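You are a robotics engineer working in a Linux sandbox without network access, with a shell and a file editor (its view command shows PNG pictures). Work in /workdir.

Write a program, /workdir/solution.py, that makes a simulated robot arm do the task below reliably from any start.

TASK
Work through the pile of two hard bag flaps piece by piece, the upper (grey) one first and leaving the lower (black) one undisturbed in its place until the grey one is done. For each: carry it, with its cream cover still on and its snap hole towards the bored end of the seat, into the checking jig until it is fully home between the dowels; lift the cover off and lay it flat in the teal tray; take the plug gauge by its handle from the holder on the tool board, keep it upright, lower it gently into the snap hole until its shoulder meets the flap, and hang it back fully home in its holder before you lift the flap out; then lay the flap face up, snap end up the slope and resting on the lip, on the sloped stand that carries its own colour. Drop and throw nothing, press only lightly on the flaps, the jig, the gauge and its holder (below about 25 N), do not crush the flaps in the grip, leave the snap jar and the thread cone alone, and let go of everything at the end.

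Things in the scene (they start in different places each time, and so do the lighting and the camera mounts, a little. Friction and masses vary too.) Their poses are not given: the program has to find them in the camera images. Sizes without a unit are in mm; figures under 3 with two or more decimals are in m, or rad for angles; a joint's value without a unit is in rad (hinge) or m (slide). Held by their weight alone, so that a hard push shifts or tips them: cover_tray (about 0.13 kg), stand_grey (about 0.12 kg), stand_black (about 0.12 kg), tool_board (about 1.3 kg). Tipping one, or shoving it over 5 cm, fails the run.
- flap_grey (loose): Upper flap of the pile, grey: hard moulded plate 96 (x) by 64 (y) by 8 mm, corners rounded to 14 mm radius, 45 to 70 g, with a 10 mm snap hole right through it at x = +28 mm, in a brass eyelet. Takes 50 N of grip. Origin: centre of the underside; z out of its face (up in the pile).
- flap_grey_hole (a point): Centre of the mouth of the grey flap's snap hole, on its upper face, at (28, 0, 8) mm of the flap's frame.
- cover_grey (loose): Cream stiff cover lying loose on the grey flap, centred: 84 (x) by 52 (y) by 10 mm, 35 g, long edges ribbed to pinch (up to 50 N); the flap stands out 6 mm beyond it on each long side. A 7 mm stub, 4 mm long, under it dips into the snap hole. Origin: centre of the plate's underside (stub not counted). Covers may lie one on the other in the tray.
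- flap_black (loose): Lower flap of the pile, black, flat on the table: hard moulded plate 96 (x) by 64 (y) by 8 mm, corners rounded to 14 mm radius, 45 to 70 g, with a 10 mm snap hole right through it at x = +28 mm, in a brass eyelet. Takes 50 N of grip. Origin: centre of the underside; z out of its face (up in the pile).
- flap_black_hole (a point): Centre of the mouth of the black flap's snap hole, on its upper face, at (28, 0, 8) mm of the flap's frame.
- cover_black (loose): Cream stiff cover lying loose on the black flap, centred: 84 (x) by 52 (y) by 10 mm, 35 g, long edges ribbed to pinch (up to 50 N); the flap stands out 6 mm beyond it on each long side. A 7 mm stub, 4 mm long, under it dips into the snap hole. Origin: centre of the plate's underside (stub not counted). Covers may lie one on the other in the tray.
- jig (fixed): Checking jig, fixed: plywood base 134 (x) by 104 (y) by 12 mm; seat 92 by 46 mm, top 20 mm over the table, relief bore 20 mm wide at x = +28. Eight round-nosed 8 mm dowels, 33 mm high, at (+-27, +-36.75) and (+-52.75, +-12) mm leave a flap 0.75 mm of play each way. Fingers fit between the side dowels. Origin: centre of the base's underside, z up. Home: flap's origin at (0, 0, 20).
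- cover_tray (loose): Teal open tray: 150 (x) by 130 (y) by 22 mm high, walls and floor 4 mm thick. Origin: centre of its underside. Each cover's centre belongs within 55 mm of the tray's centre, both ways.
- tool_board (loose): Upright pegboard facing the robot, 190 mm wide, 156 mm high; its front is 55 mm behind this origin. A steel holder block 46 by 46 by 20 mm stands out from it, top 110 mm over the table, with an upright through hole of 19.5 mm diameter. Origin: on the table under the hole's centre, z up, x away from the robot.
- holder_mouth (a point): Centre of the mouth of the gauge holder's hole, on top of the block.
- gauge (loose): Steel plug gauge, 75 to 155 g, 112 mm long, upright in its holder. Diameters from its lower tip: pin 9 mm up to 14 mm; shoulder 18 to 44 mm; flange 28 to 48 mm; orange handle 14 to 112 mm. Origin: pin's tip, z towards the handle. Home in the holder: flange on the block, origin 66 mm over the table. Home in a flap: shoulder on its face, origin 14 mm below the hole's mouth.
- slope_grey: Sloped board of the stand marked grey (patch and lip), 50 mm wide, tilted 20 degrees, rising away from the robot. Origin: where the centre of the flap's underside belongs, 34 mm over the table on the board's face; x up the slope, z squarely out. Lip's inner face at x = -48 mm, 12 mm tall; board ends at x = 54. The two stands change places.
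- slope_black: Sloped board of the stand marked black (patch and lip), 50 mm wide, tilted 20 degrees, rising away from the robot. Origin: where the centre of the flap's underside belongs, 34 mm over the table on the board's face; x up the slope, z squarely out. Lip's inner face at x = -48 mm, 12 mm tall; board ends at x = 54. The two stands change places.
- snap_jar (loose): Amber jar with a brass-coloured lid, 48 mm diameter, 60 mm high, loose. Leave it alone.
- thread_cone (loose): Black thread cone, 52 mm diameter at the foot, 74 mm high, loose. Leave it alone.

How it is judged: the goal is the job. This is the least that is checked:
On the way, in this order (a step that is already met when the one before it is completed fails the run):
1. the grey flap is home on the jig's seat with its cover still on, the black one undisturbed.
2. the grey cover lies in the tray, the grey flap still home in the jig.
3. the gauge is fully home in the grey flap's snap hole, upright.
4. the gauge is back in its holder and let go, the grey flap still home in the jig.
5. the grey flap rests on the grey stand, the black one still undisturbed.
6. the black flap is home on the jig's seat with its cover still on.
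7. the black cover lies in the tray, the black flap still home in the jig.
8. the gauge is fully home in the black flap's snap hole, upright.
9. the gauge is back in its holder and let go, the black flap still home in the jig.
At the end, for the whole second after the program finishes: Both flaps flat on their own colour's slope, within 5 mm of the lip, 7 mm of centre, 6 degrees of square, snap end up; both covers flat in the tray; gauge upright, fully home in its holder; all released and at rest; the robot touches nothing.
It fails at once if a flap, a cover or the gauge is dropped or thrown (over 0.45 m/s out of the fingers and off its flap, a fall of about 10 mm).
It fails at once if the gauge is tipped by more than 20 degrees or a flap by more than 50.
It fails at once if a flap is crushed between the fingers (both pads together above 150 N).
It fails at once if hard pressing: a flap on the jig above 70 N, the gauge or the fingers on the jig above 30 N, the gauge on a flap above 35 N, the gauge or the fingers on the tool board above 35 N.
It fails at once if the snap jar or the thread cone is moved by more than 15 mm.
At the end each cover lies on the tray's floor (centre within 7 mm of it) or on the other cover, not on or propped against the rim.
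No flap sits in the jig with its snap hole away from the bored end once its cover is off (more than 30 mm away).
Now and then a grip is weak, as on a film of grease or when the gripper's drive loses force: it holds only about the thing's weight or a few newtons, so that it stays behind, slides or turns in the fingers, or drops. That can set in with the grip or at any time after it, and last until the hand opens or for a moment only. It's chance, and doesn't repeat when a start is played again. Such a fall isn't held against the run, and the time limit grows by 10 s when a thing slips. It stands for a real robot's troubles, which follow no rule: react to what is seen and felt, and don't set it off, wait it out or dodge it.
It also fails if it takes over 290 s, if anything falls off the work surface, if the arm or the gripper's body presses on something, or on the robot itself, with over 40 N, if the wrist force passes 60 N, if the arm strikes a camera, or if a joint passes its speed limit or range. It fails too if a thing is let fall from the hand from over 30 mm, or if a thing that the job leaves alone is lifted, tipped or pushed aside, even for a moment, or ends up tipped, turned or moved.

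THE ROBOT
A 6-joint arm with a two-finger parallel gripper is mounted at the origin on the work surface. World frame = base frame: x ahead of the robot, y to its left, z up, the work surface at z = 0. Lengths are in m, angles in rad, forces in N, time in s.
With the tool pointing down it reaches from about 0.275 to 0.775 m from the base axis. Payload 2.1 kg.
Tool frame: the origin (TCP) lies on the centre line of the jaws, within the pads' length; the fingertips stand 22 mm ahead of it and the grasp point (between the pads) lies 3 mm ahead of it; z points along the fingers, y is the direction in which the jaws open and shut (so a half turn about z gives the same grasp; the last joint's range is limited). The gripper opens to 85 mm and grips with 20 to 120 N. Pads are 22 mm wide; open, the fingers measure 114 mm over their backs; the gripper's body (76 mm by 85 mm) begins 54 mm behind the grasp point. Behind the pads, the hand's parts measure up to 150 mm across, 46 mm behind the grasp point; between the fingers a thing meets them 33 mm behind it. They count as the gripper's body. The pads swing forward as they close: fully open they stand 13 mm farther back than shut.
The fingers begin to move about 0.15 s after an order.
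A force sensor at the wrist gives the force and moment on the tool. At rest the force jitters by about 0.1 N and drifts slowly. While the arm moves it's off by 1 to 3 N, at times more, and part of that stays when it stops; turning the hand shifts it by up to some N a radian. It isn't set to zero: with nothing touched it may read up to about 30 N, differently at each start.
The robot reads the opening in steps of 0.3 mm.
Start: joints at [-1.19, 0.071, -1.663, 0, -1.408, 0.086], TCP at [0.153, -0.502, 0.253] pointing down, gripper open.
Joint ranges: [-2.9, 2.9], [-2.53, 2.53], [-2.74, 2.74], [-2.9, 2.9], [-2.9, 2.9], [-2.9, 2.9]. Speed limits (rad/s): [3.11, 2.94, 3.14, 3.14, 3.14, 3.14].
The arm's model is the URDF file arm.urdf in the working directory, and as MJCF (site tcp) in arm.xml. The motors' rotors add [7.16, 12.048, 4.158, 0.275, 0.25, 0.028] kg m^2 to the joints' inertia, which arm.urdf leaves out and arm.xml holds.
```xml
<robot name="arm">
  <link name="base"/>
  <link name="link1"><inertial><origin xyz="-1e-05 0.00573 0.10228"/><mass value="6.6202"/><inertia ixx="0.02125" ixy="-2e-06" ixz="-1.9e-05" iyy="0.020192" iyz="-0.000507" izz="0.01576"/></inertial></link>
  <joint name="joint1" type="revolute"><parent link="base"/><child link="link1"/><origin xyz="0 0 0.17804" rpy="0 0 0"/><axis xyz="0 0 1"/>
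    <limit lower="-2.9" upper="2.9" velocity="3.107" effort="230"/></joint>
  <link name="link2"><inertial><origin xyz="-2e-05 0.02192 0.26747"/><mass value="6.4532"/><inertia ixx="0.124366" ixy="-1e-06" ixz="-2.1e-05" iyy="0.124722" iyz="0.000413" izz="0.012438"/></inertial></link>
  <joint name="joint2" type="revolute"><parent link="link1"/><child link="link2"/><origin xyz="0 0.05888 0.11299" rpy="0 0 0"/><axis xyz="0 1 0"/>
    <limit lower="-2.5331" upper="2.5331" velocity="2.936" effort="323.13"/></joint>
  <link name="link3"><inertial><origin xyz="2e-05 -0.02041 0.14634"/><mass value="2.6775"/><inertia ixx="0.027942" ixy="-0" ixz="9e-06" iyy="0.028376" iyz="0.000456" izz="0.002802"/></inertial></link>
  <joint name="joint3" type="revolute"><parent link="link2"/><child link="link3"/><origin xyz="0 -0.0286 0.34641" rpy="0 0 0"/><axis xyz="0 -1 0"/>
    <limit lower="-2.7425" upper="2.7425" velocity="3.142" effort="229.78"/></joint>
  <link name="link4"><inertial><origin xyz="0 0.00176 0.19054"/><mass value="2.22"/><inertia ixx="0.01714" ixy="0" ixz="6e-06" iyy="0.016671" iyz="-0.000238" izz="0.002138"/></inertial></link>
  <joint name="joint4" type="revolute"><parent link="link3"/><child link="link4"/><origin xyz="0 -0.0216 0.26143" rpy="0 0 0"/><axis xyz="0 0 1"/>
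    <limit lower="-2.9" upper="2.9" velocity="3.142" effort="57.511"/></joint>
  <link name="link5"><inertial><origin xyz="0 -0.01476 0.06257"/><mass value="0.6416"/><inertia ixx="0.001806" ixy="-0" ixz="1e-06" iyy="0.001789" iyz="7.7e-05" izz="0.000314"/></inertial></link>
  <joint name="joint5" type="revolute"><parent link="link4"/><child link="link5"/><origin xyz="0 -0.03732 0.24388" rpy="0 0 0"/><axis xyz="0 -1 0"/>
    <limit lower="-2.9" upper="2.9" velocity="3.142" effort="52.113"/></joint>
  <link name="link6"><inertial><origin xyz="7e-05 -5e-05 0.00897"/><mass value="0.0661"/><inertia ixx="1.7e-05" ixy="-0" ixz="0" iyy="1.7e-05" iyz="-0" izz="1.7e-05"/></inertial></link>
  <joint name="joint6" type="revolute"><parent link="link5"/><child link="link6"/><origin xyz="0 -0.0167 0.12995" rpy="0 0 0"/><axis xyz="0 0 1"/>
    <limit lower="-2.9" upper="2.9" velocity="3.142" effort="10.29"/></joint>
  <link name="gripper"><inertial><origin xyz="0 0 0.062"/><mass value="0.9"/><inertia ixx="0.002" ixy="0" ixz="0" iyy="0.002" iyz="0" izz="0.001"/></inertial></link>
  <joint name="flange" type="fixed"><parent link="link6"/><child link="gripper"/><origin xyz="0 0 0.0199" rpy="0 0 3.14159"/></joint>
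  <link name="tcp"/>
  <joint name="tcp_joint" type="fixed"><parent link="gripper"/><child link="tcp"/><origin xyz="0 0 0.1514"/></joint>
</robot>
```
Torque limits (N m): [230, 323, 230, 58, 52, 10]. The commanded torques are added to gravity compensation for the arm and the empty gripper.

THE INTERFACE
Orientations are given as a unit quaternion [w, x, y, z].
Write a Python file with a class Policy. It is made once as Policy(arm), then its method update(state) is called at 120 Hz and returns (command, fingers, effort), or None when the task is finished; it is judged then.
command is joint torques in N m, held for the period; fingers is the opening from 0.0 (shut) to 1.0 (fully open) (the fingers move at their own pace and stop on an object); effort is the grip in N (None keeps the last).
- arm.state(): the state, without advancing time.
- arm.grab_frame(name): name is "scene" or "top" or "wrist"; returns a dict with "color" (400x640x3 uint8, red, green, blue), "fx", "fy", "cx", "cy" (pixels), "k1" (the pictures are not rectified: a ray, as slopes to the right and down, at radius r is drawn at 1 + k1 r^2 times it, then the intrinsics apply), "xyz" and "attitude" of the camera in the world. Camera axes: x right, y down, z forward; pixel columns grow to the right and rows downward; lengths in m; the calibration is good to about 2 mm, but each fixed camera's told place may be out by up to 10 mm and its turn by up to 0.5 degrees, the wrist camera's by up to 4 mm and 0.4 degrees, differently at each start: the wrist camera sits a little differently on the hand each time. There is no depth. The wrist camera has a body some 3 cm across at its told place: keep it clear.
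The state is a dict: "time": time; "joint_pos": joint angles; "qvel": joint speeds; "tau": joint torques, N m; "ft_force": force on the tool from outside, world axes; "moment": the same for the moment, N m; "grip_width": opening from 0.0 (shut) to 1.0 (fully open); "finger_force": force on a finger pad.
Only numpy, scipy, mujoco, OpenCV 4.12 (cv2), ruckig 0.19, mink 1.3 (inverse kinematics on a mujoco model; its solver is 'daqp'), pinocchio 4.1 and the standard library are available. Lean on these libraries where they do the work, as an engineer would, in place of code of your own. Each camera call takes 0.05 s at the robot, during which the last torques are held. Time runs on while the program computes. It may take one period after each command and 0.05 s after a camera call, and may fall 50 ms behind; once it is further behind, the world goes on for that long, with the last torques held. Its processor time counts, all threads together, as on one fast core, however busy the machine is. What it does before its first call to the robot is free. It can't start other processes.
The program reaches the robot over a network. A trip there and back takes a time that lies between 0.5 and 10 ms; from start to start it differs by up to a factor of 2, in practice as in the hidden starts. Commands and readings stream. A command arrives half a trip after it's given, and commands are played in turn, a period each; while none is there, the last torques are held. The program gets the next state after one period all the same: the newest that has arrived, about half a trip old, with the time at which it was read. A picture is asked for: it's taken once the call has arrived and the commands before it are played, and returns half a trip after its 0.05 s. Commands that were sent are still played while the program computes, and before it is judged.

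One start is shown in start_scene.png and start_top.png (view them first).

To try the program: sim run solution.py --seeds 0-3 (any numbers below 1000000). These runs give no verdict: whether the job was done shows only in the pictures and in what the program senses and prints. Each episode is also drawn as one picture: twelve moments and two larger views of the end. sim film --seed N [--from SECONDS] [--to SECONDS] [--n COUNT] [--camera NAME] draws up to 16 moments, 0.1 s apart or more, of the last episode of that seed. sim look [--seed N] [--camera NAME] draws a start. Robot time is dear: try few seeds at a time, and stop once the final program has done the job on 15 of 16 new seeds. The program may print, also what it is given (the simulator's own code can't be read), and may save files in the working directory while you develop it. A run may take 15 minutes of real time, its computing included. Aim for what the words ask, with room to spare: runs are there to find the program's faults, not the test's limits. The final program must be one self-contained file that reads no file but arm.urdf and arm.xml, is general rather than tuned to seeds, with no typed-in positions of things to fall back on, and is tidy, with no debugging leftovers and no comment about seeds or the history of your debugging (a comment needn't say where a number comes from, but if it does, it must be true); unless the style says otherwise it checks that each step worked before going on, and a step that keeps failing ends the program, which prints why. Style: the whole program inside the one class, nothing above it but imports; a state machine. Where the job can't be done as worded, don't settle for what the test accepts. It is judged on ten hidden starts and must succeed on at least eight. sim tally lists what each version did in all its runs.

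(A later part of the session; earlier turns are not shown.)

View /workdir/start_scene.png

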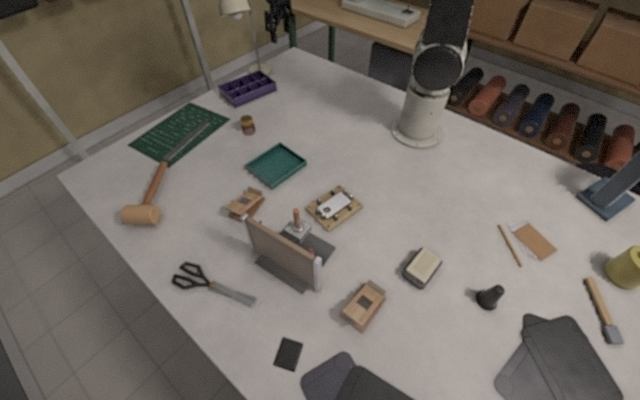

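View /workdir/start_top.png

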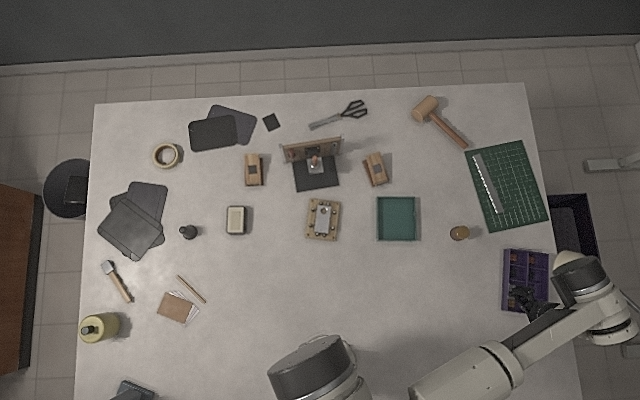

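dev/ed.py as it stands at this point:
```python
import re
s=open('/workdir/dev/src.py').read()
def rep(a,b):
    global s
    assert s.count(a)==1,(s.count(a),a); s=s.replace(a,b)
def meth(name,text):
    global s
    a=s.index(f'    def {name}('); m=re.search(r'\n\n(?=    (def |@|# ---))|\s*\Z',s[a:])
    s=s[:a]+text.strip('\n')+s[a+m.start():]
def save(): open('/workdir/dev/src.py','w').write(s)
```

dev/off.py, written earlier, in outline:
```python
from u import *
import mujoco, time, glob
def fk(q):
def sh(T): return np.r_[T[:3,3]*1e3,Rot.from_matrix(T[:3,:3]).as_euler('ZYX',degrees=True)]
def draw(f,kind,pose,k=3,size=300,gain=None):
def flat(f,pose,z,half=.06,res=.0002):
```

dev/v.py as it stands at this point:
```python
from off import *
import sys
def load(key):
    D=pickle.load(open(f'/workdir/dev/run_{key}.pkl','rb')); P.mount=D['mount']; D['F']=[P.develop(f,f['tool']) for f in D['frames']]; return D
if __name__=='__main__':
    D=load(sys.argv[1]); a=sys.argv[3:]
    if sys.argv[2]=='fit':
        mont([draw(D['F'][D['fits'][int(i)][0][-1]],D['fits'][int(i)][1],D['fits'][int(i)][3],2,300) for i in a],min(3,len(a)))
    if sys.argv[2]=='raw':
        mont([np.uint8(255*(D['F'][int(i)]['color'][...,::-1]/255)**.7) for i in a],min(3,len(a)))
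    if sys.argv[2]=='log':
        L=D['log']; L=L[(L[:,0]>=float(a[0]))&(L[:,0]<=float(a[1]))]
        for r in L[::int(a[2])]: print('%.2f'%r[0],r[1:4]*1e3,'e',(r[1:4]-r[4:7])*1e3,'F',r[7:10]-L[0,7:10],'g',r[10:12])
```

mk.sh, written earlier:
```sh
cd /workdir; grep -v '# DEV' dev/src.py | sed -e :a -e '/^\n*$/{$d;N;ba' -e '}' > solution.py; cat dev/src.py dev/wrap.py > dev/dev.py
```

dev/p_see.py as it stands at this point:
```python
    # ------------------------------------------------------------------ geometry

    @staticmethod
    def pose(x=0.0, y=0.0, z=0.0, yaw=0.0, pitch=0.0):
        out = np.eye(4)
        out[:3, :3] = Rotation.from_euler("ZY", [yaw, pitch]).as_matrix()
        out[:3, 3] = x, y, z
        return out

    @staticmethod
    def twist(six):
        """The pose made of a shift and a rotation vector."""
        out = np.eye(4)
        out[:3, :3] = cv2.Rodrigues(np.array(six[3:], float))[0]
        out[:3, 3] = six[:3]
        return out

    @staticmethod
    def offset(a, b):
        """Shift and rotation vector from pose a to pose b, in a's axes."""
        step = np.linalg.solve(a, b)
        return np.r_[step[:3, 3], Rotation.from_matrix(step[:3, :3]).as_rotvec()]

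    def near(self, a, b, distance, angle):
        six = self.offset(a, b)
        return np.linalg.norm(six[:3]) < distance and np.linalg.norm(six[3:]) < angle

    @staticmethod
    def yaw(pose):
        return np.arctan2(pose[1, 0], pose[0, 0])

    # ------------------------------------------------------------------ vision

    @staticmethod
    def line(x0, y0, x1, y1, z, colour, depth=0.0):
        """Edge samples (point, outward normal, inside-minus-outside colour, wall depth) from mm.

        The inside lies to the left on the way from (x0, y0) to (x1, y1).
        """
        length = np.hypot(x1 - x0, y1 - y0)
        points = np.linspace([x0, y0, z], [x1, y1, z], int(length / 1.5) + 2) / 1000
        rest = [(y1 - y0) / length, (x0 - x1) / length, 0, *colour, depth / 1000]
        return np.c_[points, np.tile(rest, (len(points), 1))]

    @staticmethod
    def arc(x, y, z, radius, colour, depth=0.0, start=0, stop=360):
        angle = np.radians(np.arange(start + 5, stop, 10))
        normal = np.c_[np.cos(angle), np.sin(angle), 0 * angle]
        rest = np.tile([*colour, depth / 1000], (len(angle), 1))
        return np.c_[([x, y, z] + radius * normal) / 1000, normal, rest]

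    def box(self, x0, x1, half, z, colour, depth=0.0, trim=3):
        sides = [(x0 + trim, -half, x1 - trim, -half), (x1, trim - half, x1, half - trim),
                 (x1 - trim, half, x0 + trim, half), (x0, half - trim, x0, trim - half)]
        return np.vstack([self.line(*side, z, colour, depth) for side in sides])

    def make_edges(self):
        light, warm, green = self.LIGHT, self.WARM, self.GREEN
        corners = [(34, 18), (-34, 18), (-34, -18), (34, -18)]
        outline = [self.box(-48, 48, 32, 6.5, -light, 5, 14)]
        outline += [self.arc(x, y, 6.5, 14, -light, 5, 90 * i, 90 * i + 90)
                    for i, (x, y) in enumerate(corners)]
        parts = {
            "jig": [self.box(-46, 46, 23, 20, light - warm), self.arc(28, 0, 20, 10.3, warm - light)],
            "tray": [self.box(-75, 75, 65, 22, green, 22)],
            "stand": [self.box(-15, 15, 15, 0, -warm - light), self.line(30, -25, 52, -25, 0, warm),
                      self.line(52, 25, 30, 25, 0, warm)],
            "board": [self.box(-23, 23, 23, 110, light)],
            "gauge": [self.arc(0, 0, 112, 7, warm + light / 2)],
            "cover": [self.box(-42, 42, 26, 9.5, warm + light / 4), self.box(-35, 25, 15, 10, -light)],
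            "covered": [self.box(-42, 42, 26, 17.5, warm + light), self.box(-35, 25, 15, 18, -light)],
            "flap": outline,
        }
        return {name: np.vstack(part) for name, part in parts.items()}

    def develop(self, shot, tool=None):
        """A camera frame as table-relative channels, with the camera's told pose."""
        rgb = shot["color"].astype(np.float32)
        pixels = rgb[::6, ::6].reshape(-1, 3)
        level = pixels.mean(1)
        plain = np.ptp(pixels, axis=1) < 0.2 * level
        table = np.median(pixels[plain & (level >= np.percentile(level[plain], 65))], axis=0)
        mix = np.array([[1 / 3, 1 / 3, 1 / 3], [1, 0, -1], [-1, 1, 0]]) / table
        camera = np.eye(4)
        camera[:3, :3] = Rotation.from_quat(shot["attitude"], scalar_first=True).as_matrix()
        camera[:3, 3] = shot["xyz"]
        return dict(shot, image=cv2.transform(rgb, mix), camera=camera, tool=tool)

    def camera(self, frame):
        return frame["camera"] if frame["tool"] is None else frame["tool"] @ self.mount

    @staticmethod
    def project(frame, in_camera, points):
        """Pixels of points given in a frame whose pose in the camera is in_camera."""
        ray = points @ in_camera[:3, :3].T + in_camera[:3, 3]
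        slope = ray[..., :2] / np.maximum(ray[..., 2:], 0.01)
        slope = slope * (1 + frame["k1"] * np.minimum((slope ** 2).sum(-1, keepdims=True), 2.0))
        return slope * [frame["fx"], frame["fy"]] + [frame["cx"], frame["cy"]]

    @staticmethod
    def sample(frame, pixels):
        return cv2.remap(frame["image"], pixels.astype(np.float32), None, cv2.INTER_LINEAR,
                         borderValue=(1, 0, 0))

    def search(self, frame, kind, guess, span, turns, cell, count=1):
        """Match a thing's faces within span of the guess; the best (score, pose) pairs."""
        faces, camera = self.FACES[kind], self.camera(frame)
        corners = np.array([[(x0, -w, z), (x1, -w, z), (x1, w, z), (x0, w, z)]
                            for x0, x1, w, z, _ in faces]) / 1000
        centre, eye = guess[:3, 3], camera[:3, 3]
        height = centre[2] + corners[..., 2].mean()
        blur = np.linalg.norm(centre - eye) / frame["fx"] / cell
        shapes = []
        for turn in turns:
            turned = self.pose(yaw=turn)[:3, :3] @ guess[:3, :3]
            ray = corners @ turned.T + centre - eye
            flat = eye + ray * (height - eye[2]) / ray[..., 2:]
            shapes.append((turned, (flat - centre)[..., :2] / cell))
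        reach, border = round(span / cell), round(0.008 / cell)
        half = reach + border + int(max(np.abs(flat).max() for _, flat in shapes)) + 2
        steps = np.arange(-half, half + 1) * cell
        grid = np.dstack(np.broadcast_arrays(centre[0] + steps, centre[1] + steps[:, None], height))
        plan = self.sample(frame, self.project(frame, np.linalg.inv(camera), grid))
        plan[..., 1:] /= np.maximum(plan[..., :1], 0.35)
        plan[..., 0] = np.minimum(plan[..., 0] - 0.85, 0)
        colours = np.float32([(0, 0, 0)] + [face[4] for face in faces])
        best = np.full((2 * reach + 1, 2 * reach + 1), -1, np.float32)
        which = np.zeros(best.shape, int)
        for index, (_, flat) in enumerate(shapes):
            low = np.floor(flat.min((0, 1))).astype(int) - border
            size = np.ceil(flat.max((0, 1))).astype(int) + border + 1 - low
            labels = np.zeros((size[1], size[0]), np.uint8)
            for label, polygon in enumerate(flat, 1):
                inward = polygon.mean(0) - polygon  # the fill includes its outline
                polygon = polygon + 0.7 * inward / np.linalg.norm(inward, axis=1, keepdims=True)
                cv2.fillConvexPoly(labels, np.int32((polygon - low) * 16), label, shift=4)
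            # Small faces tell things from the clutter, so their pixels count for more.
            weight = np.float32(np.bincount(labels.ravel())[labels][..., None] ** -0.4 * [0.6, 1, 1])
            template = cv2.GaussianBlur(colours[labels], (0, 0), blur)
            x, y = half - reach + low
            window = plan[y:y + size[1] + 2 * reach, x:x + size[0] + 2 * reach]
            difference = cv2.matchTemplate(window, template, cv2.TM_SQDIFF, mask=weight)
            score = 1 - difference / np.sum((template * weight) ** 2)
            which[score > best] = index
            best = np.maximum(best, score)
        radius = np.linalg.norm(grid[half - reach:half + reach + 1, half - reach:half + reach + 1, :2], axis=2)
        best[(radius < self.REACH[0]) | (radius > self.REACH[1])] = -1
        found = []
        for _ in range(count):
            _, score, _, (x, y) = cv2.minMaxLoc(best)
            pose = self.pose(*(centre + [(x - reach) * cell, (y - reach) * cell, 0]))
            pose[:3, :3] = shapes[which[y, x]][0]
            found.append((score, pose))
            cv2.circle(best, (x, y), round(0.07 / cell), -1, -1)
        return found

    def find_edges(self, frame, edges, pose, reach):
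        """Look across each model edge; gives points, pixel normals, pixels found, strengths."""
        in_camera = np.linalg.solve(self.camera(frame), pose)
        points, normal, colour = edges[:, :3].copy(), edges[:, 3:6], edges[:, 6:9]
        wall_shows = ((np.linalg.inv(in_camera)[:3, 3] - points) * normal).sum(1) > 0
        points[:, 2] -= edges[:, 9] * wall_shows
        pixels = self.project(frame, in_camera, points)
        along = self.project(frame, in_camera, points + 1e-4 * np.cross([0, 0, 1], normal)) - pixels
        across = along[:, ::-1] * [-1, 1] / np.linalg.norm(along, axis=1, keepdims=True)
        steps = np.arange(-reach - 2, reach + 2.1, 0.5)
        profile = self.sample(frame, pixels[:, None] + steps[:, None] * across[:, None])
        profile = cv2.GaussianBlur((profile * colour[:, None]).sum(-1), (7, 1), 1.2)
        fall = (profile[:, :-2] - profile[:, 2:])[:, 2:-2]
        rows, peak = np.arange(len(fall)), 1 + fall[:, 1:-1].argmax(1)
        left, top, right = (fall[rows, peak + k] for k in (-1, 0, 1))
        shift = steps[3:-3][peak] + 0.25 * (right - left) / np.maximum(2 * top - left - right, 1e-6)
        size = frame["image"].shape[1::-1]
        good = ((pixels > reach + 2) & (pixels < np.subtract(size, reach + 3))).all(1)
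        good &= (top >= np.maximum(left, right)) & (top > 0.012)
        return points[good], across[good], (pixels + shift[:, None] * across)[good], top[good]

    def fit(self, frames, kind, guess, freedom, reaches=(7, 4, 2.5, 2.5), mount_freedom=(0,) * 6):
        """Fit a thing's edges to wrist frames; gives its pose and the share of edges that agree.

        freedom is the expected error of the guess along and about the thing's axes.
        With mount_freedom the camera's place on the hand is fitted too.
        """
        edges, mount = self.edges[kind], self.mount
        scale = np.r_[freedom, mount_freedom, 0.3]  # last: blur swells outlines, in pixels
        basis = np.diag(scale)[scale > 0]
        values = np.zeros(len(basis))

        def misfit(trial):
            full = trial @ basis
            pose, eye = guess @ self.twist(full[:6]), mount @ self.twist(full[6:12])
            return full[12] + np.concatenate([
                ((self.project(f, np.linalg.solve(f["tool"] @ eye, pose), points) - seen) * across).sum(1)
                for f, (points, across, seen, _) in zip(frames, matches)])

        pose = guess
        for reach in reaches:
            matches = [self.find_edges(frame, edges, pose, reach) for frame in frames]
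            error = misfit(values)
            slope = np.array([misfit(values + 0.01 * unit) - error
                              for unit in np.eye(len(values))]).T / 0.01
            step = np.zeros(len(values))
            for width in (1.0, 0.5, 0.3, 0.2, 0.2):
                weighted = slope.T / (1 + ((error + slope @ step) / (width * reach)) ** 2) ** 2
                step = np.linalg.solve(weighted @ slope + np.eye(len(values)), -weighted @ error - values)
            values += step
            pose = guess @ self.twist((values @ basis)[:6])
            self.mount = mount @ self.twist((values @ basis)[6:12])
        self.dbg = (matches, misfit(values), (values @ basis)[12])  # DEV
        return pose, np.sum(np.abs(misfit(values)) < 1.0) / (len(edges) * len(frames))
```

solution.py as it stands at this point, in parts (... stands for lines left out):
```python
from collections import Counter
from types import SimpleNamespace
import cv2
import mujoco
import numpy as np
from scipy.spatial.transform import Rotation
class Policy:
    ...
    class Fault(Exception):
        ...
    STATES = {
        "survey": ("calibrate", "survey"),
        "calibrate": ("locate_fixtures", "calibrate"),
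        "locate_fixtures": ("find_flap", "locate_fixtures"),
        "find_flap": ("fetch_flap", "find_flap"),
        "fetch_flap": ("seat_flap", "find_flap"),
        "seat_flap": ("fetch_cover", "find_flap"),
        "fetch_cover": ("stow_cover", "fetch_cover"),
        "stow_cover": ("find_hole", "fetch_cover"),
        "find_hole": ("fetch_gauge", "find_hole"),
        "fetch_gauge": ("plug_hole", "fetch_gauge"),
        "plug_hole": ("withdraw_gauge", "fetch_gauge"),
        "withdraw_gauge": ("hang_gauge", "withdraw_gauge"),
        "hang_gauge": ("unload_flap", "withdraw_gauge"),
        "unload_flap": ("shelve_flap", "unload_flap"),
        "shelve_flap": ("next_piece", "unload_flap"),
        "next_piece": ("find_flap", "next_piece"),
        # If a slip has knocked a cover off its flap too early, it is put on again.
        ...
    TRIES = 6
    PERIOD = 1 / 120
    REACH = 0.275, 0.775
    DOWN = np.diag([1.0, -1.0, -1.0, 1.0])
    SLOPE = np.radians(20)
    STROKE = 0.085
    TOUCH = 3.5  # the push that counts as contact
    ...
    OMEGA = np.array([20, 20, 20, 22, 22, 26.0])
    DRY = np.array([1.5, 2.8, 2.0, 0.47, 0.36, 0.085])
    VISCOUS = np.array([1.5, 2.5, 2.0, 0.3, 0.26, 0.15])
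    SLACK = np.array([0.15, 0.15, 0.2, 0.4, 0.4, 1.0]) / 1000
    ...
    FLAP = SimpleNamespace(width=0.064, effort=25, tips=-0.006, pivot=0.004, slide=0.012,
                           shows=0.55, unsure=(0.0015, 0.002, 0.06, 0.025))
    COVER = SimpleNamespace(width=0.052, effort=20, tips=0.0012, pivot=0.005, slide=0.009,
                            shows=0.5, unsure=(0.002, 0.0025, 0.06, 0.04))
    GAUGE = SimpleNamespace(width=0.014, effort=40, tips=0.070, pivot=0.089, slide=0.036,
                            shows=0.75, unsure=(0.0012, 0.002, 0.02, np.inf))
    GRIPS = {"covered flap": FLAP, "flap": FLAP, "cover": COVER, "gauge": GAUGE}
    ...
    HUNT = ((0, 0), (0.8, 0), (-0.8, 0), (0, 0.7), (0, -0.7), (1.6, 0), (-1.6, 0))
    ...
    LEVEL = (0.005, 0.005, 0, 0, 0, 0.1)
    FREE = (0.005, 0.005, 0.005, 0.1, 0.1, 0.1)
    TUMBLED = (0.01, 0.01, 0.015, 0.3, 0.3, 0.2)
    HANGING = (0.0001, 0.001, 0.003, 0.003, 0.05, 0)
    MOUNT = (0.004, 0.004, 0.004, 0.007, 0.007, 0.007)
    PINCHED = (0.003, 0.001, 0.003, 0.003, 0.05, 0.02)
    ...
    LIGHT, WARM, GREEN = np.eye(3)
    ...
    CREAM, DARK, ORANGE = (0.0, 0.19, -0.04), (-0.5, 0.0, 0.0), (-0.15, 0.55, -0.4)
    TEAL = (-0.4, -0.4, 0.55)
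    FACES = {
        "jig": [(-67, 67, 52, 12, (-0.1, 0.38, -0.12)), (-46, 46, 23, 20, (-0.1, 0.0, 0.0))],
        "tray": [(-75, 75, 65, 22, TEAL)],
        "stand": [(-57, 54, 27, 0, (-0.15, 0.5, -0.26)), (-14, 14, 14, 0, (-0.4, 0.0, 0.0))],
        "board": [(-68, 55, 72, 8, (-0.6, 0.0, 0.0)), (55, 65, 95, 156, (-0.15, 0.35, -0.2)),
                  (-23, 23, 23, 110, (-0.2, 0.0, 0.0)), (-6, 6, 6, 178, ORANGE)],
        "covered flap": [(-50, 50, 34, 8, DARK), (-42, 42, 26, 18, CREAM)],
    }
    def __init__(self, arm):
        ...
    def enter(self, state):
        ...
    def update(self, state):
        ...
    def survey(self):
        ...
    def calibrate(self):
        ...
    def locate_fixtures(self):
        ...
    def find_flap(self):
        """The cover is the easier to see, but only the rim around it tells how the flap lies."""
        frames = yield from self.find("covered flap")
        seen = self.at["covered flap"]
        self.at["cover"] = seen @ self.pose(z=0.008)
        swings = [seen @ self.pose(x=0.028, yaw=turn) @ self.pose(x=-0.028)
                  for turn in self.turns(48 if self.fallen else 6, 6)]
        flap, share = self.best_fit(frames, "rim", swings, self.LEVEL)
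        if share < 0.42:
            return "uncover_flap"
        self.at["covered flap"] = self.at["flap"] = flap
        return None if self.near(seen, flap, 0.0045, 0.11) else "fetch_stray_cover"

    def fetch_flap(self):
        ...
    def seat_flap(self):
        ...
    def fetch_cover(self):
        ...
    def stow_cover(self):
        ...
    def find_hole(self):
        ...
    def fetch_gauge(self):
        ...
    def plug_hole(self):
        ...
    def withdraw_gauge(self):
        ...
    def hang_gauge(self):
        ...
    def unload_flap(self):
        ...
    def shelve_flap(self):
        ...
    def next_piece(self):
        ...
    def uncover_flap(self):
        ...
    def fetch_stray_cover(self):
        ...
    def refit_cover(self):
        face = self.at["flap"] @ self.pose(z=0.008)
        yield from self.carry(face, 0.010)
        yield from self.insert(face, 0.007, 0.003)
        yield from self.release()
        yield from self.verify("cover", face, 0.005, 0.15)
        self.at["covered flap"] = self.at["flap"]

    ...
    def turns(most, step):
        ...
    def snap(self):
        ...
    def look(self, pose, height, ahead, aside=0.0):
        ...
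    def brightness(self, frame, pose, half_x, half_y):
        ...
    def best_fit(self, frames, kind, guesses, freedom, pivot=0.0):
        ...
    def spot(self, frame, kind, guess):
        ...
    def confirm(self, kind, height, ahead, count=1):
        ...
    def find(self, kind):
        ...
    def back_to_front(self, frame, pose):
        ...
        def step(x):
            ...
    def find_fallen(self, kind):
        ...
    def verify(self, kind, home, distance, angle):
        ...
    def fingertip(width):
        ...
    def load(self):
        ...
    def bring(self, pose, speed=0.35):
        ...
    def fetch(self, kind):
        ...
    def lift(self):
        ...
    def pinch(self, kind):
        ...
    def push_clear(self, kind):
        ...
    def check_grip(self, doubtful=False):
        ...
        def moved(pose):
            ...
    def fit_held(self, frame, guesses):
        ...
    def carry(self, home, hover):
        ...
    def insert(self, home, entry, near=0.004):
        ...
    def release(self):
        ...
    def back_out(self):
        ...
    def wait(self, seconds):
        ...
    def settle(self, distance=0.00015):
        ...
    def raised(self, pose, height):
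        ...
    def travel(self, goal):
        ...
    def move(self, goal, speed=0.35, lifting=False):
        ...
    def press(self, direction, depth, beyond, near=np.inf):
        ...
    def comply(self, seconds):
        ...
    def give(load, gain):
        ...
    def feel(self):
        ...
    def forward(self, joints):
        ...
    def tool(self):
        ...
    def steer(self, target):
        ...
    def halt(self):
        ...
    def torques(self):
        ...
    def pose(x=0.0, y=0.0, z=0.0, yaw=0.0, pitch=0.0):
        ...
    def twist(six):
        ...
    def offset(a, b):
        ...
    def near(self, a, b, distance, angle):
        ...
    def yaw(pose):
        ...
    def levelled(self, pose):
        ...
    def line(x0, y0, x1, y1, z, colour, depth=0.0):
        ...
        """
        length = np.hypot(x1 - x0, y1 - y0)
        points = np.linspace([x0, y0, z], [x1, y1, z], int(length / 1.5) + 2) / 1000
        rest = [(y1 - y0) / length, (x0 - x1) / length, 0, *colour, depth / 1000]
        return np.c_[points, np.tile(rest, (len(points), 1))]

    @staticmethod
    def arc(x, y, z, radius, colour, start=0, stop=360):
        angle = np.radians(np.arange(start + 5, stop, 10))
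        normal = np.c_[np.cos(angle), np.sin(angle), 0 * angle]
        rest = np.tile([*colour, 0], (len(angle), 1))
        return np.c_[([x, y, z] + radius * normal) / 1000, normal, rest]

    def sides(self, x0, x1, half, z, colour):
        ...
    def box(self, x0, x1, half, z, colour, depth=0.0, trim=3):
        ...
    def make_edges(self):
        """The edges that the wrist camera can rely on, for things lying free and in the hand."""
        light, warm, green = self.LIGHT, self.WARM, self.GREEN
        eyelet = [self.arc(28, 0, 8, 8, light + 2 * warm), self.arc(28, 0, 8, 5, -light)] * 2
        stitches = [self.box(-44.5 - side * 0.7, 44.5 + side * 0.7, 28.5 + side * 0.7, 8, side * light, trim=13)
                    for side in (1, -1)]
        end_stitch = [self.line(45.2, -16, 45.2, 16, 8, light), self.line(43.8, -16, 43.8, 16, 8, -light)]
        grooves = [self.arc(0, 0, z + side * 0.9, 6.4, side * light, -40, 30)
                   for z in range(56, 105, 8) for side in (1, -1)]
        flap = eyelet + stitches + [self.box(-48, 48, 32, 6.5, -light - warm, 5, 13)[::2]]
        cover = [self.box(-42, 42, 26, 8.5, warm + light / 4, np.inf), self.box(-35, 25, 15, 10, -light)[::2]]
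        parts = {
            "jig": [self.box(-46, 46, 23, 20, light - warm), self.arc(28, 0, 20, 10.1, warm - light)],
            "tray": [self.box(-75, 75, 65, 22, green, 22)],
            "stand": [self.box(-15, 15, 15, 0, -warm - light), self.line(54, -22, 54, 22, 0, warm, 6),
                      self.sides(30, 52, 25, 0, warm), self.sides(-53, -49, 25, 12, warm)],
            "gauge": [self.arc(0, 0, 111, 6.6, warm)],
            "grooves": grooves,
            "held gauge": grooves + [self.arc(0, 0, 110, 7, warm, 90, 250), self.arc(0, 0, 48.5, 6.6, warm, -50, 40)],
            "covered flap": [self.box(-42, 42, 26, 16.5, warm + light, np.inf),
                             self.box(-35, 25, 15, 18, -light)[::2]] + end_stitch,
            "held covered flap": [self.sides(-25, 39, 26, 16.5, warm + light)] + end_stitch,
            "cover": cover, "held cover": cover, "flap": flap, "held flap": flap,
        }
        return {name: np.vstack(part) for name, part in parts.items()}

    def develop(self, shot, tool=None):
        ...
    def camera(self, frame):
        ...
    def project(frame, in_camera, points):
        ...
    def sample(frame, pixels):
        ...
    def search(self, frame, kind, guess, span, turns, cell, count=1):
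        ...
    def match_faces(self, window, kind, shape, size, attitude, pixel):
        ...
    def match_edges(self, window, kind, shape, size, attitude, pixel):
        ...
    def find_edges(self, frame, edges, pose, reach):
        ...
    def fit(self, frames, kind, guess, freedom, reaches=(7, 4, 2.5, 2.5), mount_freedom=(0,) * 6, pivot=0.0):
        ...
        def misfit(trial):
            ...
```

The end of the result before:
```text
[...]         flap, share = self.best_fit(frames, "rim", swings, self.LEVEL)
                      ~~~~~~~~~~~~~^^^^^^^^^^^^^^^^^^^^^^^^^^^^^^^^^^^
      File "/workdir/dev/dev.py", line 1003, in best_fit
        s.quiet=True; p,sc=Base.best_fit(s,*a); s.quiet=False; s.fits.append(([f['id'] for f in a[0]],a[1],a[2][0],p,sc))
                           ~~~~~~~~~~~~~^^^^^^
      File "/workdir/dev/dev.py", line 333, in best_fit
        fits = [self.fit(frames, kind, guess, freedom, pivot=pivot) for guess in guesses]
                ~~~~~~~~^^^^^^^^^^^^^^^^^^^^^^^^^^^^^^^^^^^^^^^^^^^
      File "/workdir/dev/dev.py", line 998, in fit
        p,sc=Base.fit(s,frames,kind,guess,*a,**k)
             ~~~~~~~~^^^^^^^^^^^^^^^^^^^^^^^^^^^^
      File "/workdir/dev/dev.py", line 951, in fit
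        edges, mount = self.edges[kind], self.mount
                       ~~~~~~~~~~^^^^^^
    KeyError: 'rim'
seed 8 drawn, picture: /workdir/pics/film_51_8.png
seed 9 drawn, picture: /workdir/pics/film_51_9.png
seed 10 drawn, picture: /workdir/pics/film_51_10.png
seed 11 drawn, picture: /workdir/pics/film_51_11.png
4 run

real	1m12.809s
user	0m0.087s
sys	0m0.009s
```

```bash
cd /workdir/dev; python3 - <<'E'
import ed
from ed import *
rep("colour, start=0, stop=360):","colour, start=0, stop=360, depth=0.0):"); rep("np.tile([*colour, 0], (len(angle), 1))","np.tile([*colour, depth / 1000], (len(angle), 1))")
rep("""        flap = eyelet + stitches + [self.box(-48, 48, 32, 6.5, -light - warm, 5, 13)[::2]]
""","""        outline = self.box(-48, 48, 32, 6.5, -light - warm, 5, 13)
        corners = [self.arc(x, y, 6.5, 14, -light - warm, 90 * i, 90 * i + 90, 5)
                   for i, (x, y) in enumerate(((34, 18), (-34, 18), (-34, -18), (34, -18)))]
        flap = eyelet + stitches + [outline[::2]]
""")
rep('''            "cover": cover,''','''            "rim": [outline] + corners + end_stitch * 2,
            "cover": cover,''')
rep('''        self.at["covered flap"] = self.at["flap"]
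''','''        self.at["covered flap"], self.fallen = self.at["flap"], True
''')
save()
E
python3 -c "import off"; sh mk.sh; cd ..; rm dev/run_0*; time sim run dev/dev.py --seeds 8-11 | cut -c1-160 | head -90
```

```text
seed 8: ran (122.61 s, 4.91 s of it while the program computed)
  peaks (forces smoothed over 0.04 s; joint_speed as a share of its limit): {'wrist_N': 11.01, 'joint_speed': 0.71}
  printed:
    key 0.27980
    21.5 s, grey flap, fetch_flap: the grip on the covered flap was unsound, so it was put back
    25.5 s, grey flap, seat_flap: the covered flap slipped out of the fingers
    51.3 s, grey flap, fetch_flap: the covered flap slipped out of the fingers
    67.5 s, grey flap, fetch_flap: there was no room for the fingers beside the covered flap
seed 9: ran (139.02 s, 5.69 s of it while the program computed)
  peaks (forces smoothed over 0.04 s; joint_speed as a share of its limit): {'wrist_N': 12.85, 'joint_speed': 0.91}
  printed:
    key 0.26084
    19.3 s, grey flap, seat_flap: the covered flap slipped out of the fingers
    23.1 s, grey flap, find_flap: the covered flap is not to be seen
    34.3 s, grey flap, fetch_stray_cover: the cover is not to be seen
    46.4 s, grey flap, fetch_stray_cover: the hand ran into something
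    65.4 s, grey flap, fetch_stray_cover: there was no room for the fingers beside the cover
    81.0 s, grey flap, refit_cover: the cover is not to be seen
    106.5 s, grey flap, fetch_flap: the covered flap slipped out of the fingers
    136.9 s, grey flap, seat_flap: the pose is out of the arm's reach
    137.3 s, grey flap, seat_flap: the pose is out of the arm's reach
    137.5 s, grey flap, seat_flap: the pose is out of the arm's reach
    137.6 s, grey flap, seat_flap: the pose is out of the arm's reach
    137.7 s, grey flap, seat_flap: the pose is out of the arm's reach
    Giving up: seat_flap failed 6 times.
seed 10: ran (71.46 s, 2.21 s of it while the program computed)
  peaks (forces smoothed over 0.04 s; joint_speed as a share of its limit): {'wrist_N': 7.91, 'joint_speed': 0.63}
  printed:
    key 0.28505
    20.3 s, grey flap, seat_flap: the covered flap slipped out of the fingers
    37.5 s, grey flap, stow_cover: the cover slipped out of the fingers
    54.1 s, grey flap, fetch_cover: there was no room for the fingers beside the cover
seed 11: ran (173.61 s, 7.42 s of it while the program computed)
  peaks (forces smoothed over 0.04 s; joint_speed as a share of its limit): {'wrist_N': 13.49, 'joint_speed': 0.71}
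  printed:
    key 0.25272
    18.9 s, grey flap, seat_flap: the covered flap slipped out of the fingers
    34.9 s, grey flap, fetch_flap: there was no room for the fingers beside the covered flap
    50.5 s, grey flap, fetch_flap: there was no room for the fingers beside the covered flap
    68.0 s, grey flap, uncover_flap: the flap is not to be seen
    91.2 s, grey flap, refit_cover: the cover does not lie where it belongs
    135.3 s, grey flap, seat_flap: the covered flap does not go home
    150.8 s, grey flap, seat_flap: the covered flap is not to be seen
    161.6 s, grey flap, uncover_flap: the hand ran into something
    172.3 s, grey flap, uncover_flap: the hand ran into something
seed 8 drawn, picture: /workdir/pics/film_55_8.png
seed 9 drawn, picture: /workdir/pics/film_55_9.png
seed 10 drawn, picture: /workdir/pics/film_55_10.png
seed 11 drawn, picture: /workdir/pics/film_55_11.png
4 run

real	9m58.981s
user	0m0.071s
sys	0m0.025s
```

```bash
cd /workdir/dev; mkdir -p b5; cp run_0* b5/; for a in "0.27980 25 68" "0.26084 19 47" "0.25272 18 40"; do set -- $a; echo $1; awk "\$1>$2&&\$1<$3" run_$1.txt | cut -c1-100 | grep -v "fit#"; done; python3 - <<'E'
from v import *
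ims=[]
for n,ts in (('0.27980',(28.5,45,54)),('0.26084',(22,34,44)),('0.25272',(22,38,91))):
    D=load(n)
    for t in ts:
        i=np.argmin([abs(f['t']-t) for f in D['frames']]); F=[x for x in D['fits'] if i in x[0]][-1]
        ims.append(draw(D['F'][i],F[1],F[3],2,300))
mont(ims,3)
E
```

View /workdir/pics/m.png

```text
0.27980
25.13 WEAK
25.43 weak ends
25.54 == find_flap  wall 121
28.48 best#121 [18] covered flap 0.52 [456.51 191.46  -0.56  25.69  10.06   9.58]
29.31 best#129 [18, 19] covered flap 0.72 [458.09 191.2    0.38  27.29  -1.67   4.78]
29.31 best#147 [18, 19] rim 0.45 [454.53 202.07   1.66   2.37   0.94   4.98]
29.31 == fetch_stray_cover  wall 136
31.65 best#165 [21] cover 0.76 [457.71 190.29   5.13  26.63   2.83   9.16]
32.52 best#173 [21, 22] cover 0.85 [458.16 190.34   7.91  27.43  -0.93   3.86]
36.34 press left -5.03 False lean 0.00
37.91 best#175 [23] held cover 0.49 [456.59 190.12  43.3   28.96   4.     3.93]
37.91    inhand [-1.41  0.27 -2.14  0.48 87.48 20.1 ]
37.91 best#197 [23] held cover 0.53 [458.01 191.57  41.47  26.76  -2.28   3.89]
37.91    inhand [  0.48   0.78  -4.04   0.18 -24.52 -10.88]
37.91 MOVED IN HAND
37.91 == refit_cover  wall 163
38.81 best#199 [24] held cover 0.55 [455.85 200.22  44.86   1.98  -0.     4.97]
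38.81    inhand [  1.    -0.25   1.63  -0.09 -17.29  -6.52]
39.39 best#201 [25] held cover 0.55 [455.94 200.42  20.53   1.61  -0.55   4.97]
39.39    inhand [  0.96  -0.04   0.93   0.03 -26.99 -10.48]
41.13 press left -1.00 True lean 0.01
42.70 best#204 [26] cover 0.75 [455.87 201.23   9.63   0.75   0.94   4.98]
42.70 == find_flap  wall 183
44.77 best#223 [28] covered flap 0.32 [459.77 201.41  13.19   1.36  -0.05   5.84]
45.64 best#231 [28, 29] covered flap 0.77 [456.74 202.12   3.4    0.96  -2.03   4.96]
45.64 best#249 [28, 29] rim 0.43 [455.79 201.8    3.4    0.69  -2.03   4.96]
45.64 == fetch_flap  wall 193
49.59 press left -4.26 True lean 0.01
51.17 WEAK
51.18 weak ends
51.29 == find_flap  wall 208
54.28 best#267 [31] covered flap 0.69 [456.9  204.78   0.18   3.57   2.09   8.41]
55.13 best#275 [31, 32] covered flap 0.67 [457.6  203.98   1.9    4.68  -3.48   4.22]
55.13 best#293 [31, 32] rim 0.43 [454.87 202.32   1.9    3.74  -3.48   4.22]
55.13 == fetch_flap  wall 222
58.84 press left -1.18 True lean 0.01
62.91 press left -0.02 False lean 0.00
67.47 == find_flap  wall 256
0.26084
19.23 weak ends
19.34 == find_flap  wall 78
22.24 best#47 [15] covered flap 0.41 [460.87   8.61   7.44  -4.95  -2.31   0.22]
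23.11 best#55 [15, 16] covered flap 0.49 [458.96   8.68   1.95  -4.64  -2.65   1.3 ]
23.11 == find_flap  wall 95
25.14 best#73 [18] covered flap 0.41 [460.6    8.43   6.73  -5.06  -2.3   -0.07]
26.01 best#81 [18, 19] covered flap 0.51 [458.93   8.66   1.91  -4.61  -2.83   1.2 ]
26.01 best#99 [18, 19] rim 0.20 [459.67   6.82   1.91  -5.4   -2.83   1.2 ]
26.01 == uncover_flap  wall 110
29.45 best#132 [22] flap 0.80 [482.48 102.57   6.29  -3.88   3.3  -12.47]
30.32 best#140 [22, 23] flap 0.87 [482.83 102.56   8.04  -3.97   0.77 -12.45]
30.32 == fetch_stray_cover  wall 128
33.41 best#158 [25] cover 0.41 [440.43  24.51   1.85 -95.29   1.04   2.98]
34.27 best#166 [25, 26] cover 0.46 [440.45  24.42   1.73 -95.17   0.37   3.85]
34.27 == fetch_stray_cover  wall 143
37.48 best#184 [28] cover 0.39 [440.52  24.63   2.06 -95.35   1.62   3.84]
38.34 best#192 [28, 29] cover 0.52 [441.44  24.98   6.13 -95.41   1.11  10.88]
40.97 press left 4.33 True lean 0.01
45.36 press left -0.02 False lean 0.00
46.42 == fetch_stray_cover  wall 185
0.25272
18.26 best#28 [13] held covered flap 0.90 [445.92 249.75  42.79 -18.67   0.62  -0.02]
18.26    inhand [-0.43 -0.3   0.85 -0.01 10.62  5.41]
18.26 == seat_flap  wall 68
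18.34 INJECT
18.51 WEAK
18.80 weak ends
18.92 == find_flap  wall 72
22.21 best#47 [15] covered flap 0.70 [447.19 145.09   3.73  51.39  -2.71   0.71]
23.08 best#55 [15, 16] covered flap 0.78 [446.33 144.34  -0.99  51.48   0.08   1.4 ]
23.08 best#73 [15, 16] rim 0.47 [444.59 141.42  -0.99  51.38   0.08   1.4 ]
23.08 == fetch_flap  wall 90
26.68 press left 1.63 True lean 0.01
30.18 press left 6.63 True lean 0.01
34.91 == find_flap  wall 130
37.95 best#91 [18] covered flap 0.55 [380.73  61.98   3.47  50.36  -0.26  -1.89]
38.87 best#99 [18, 19] covered flap 0.82 [380.12  62.41  -0.52  50.25  -0.49   0.91]
38.87 best#117 [18, 19] rim 0.47 [378.48  59.41  -0.57  51.26  -0.58   0.86]
38.87 == fetch_flap  wall 144
```

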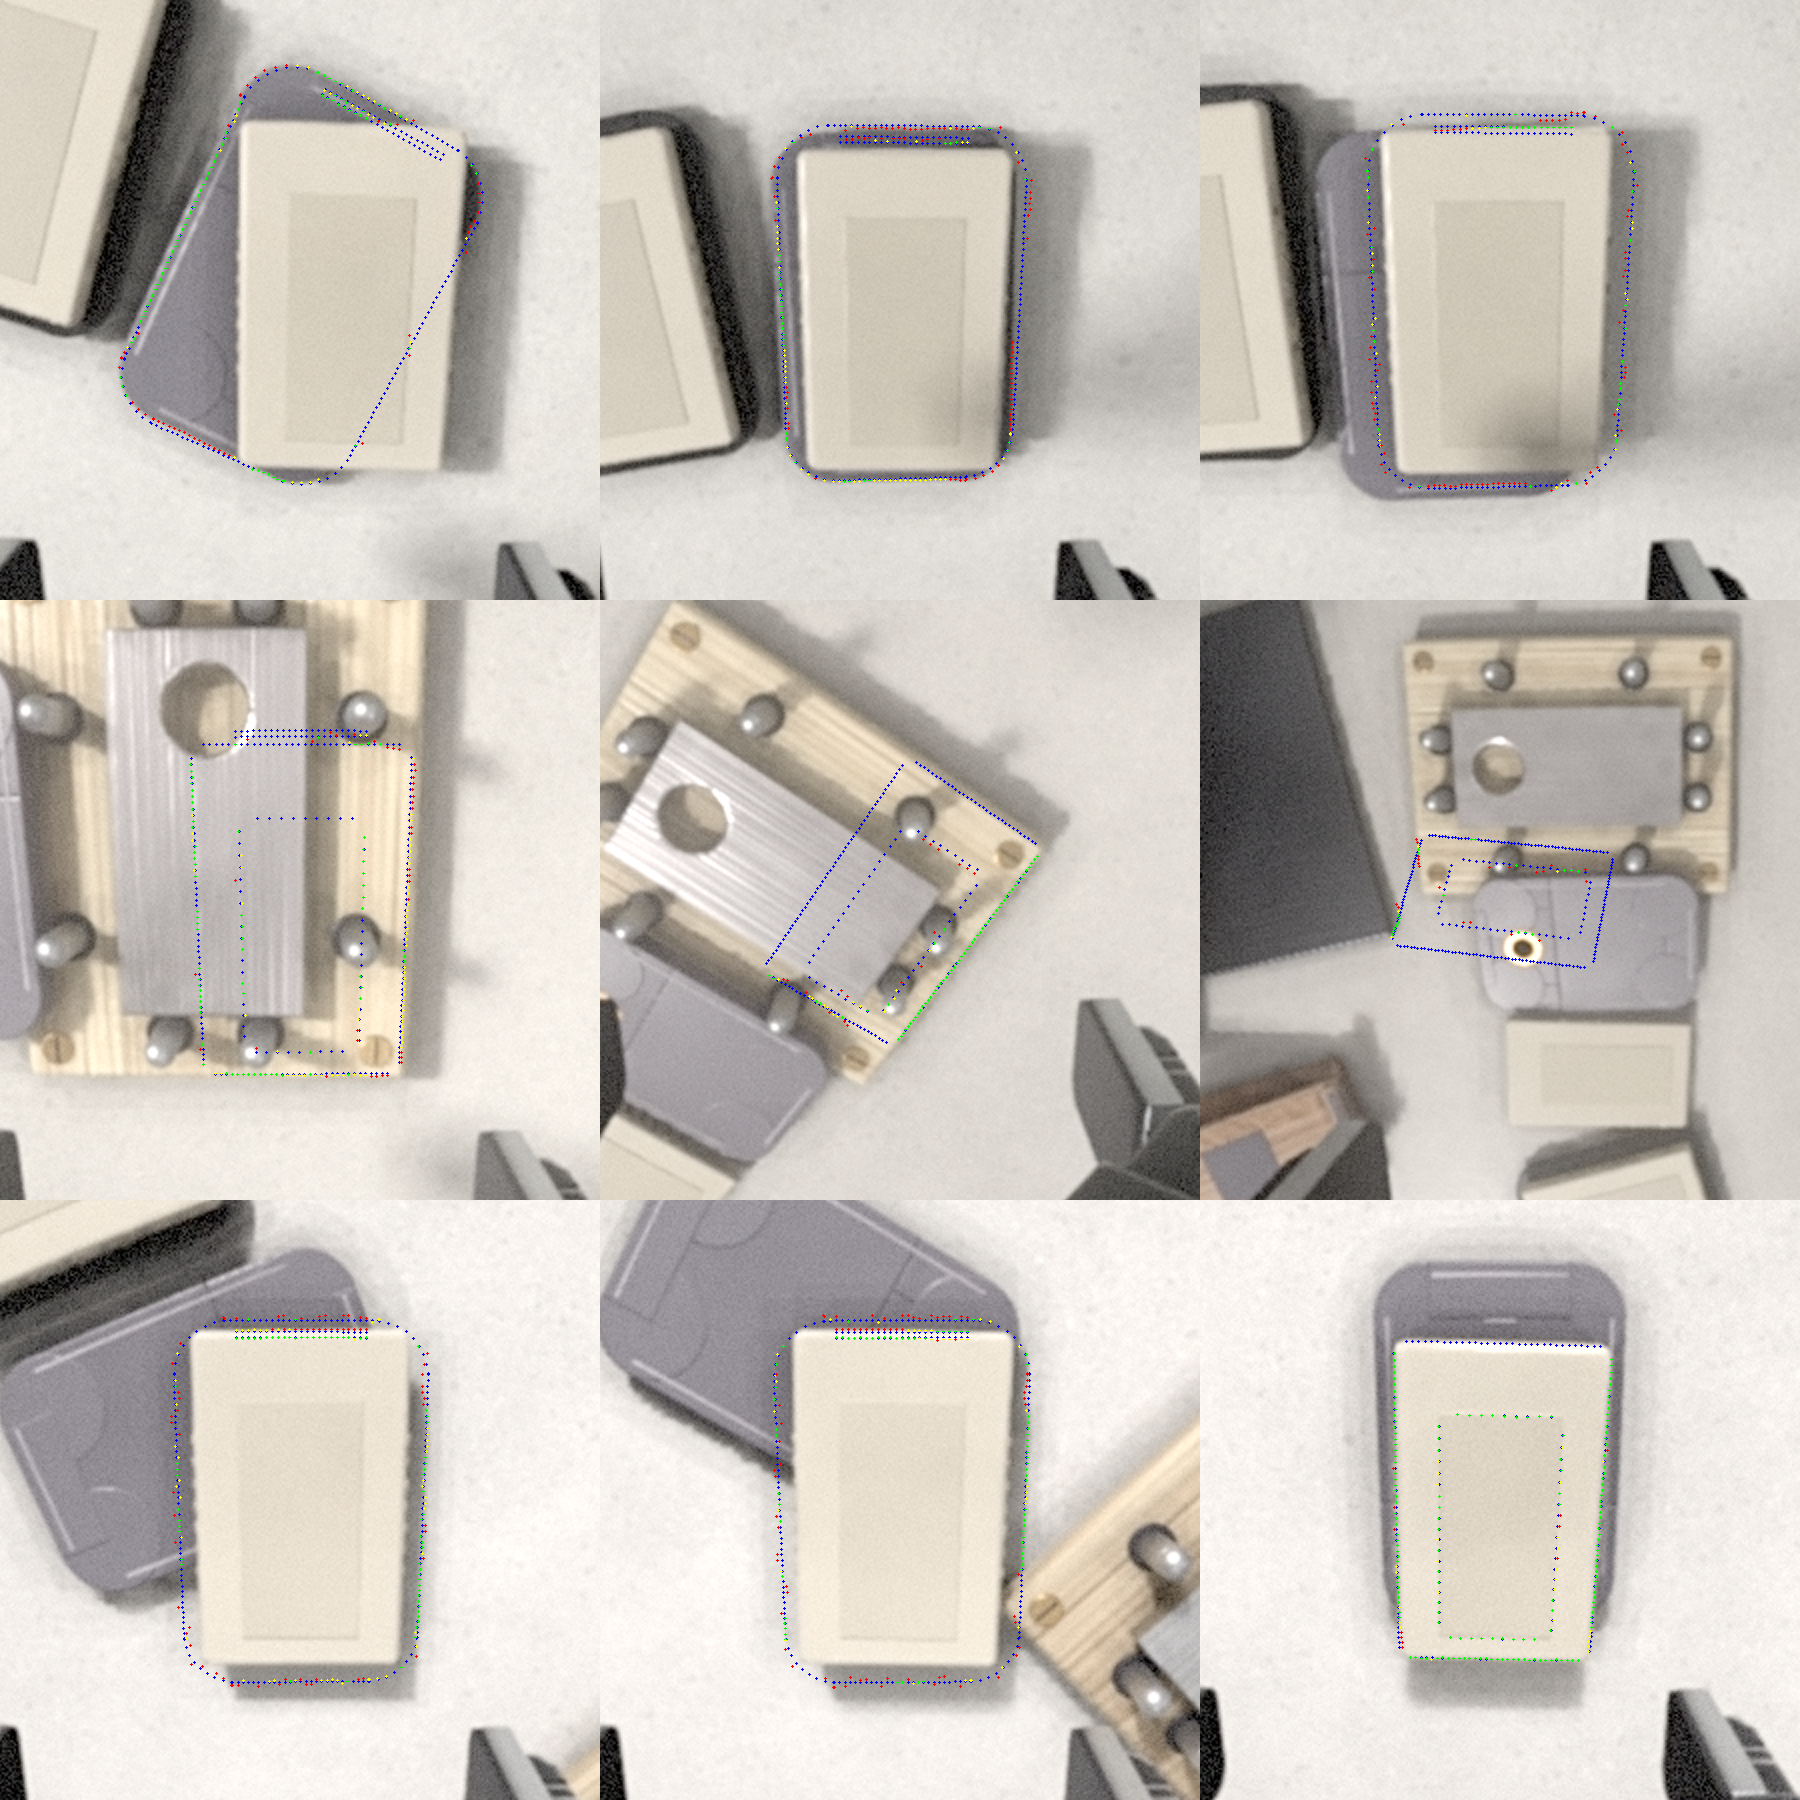

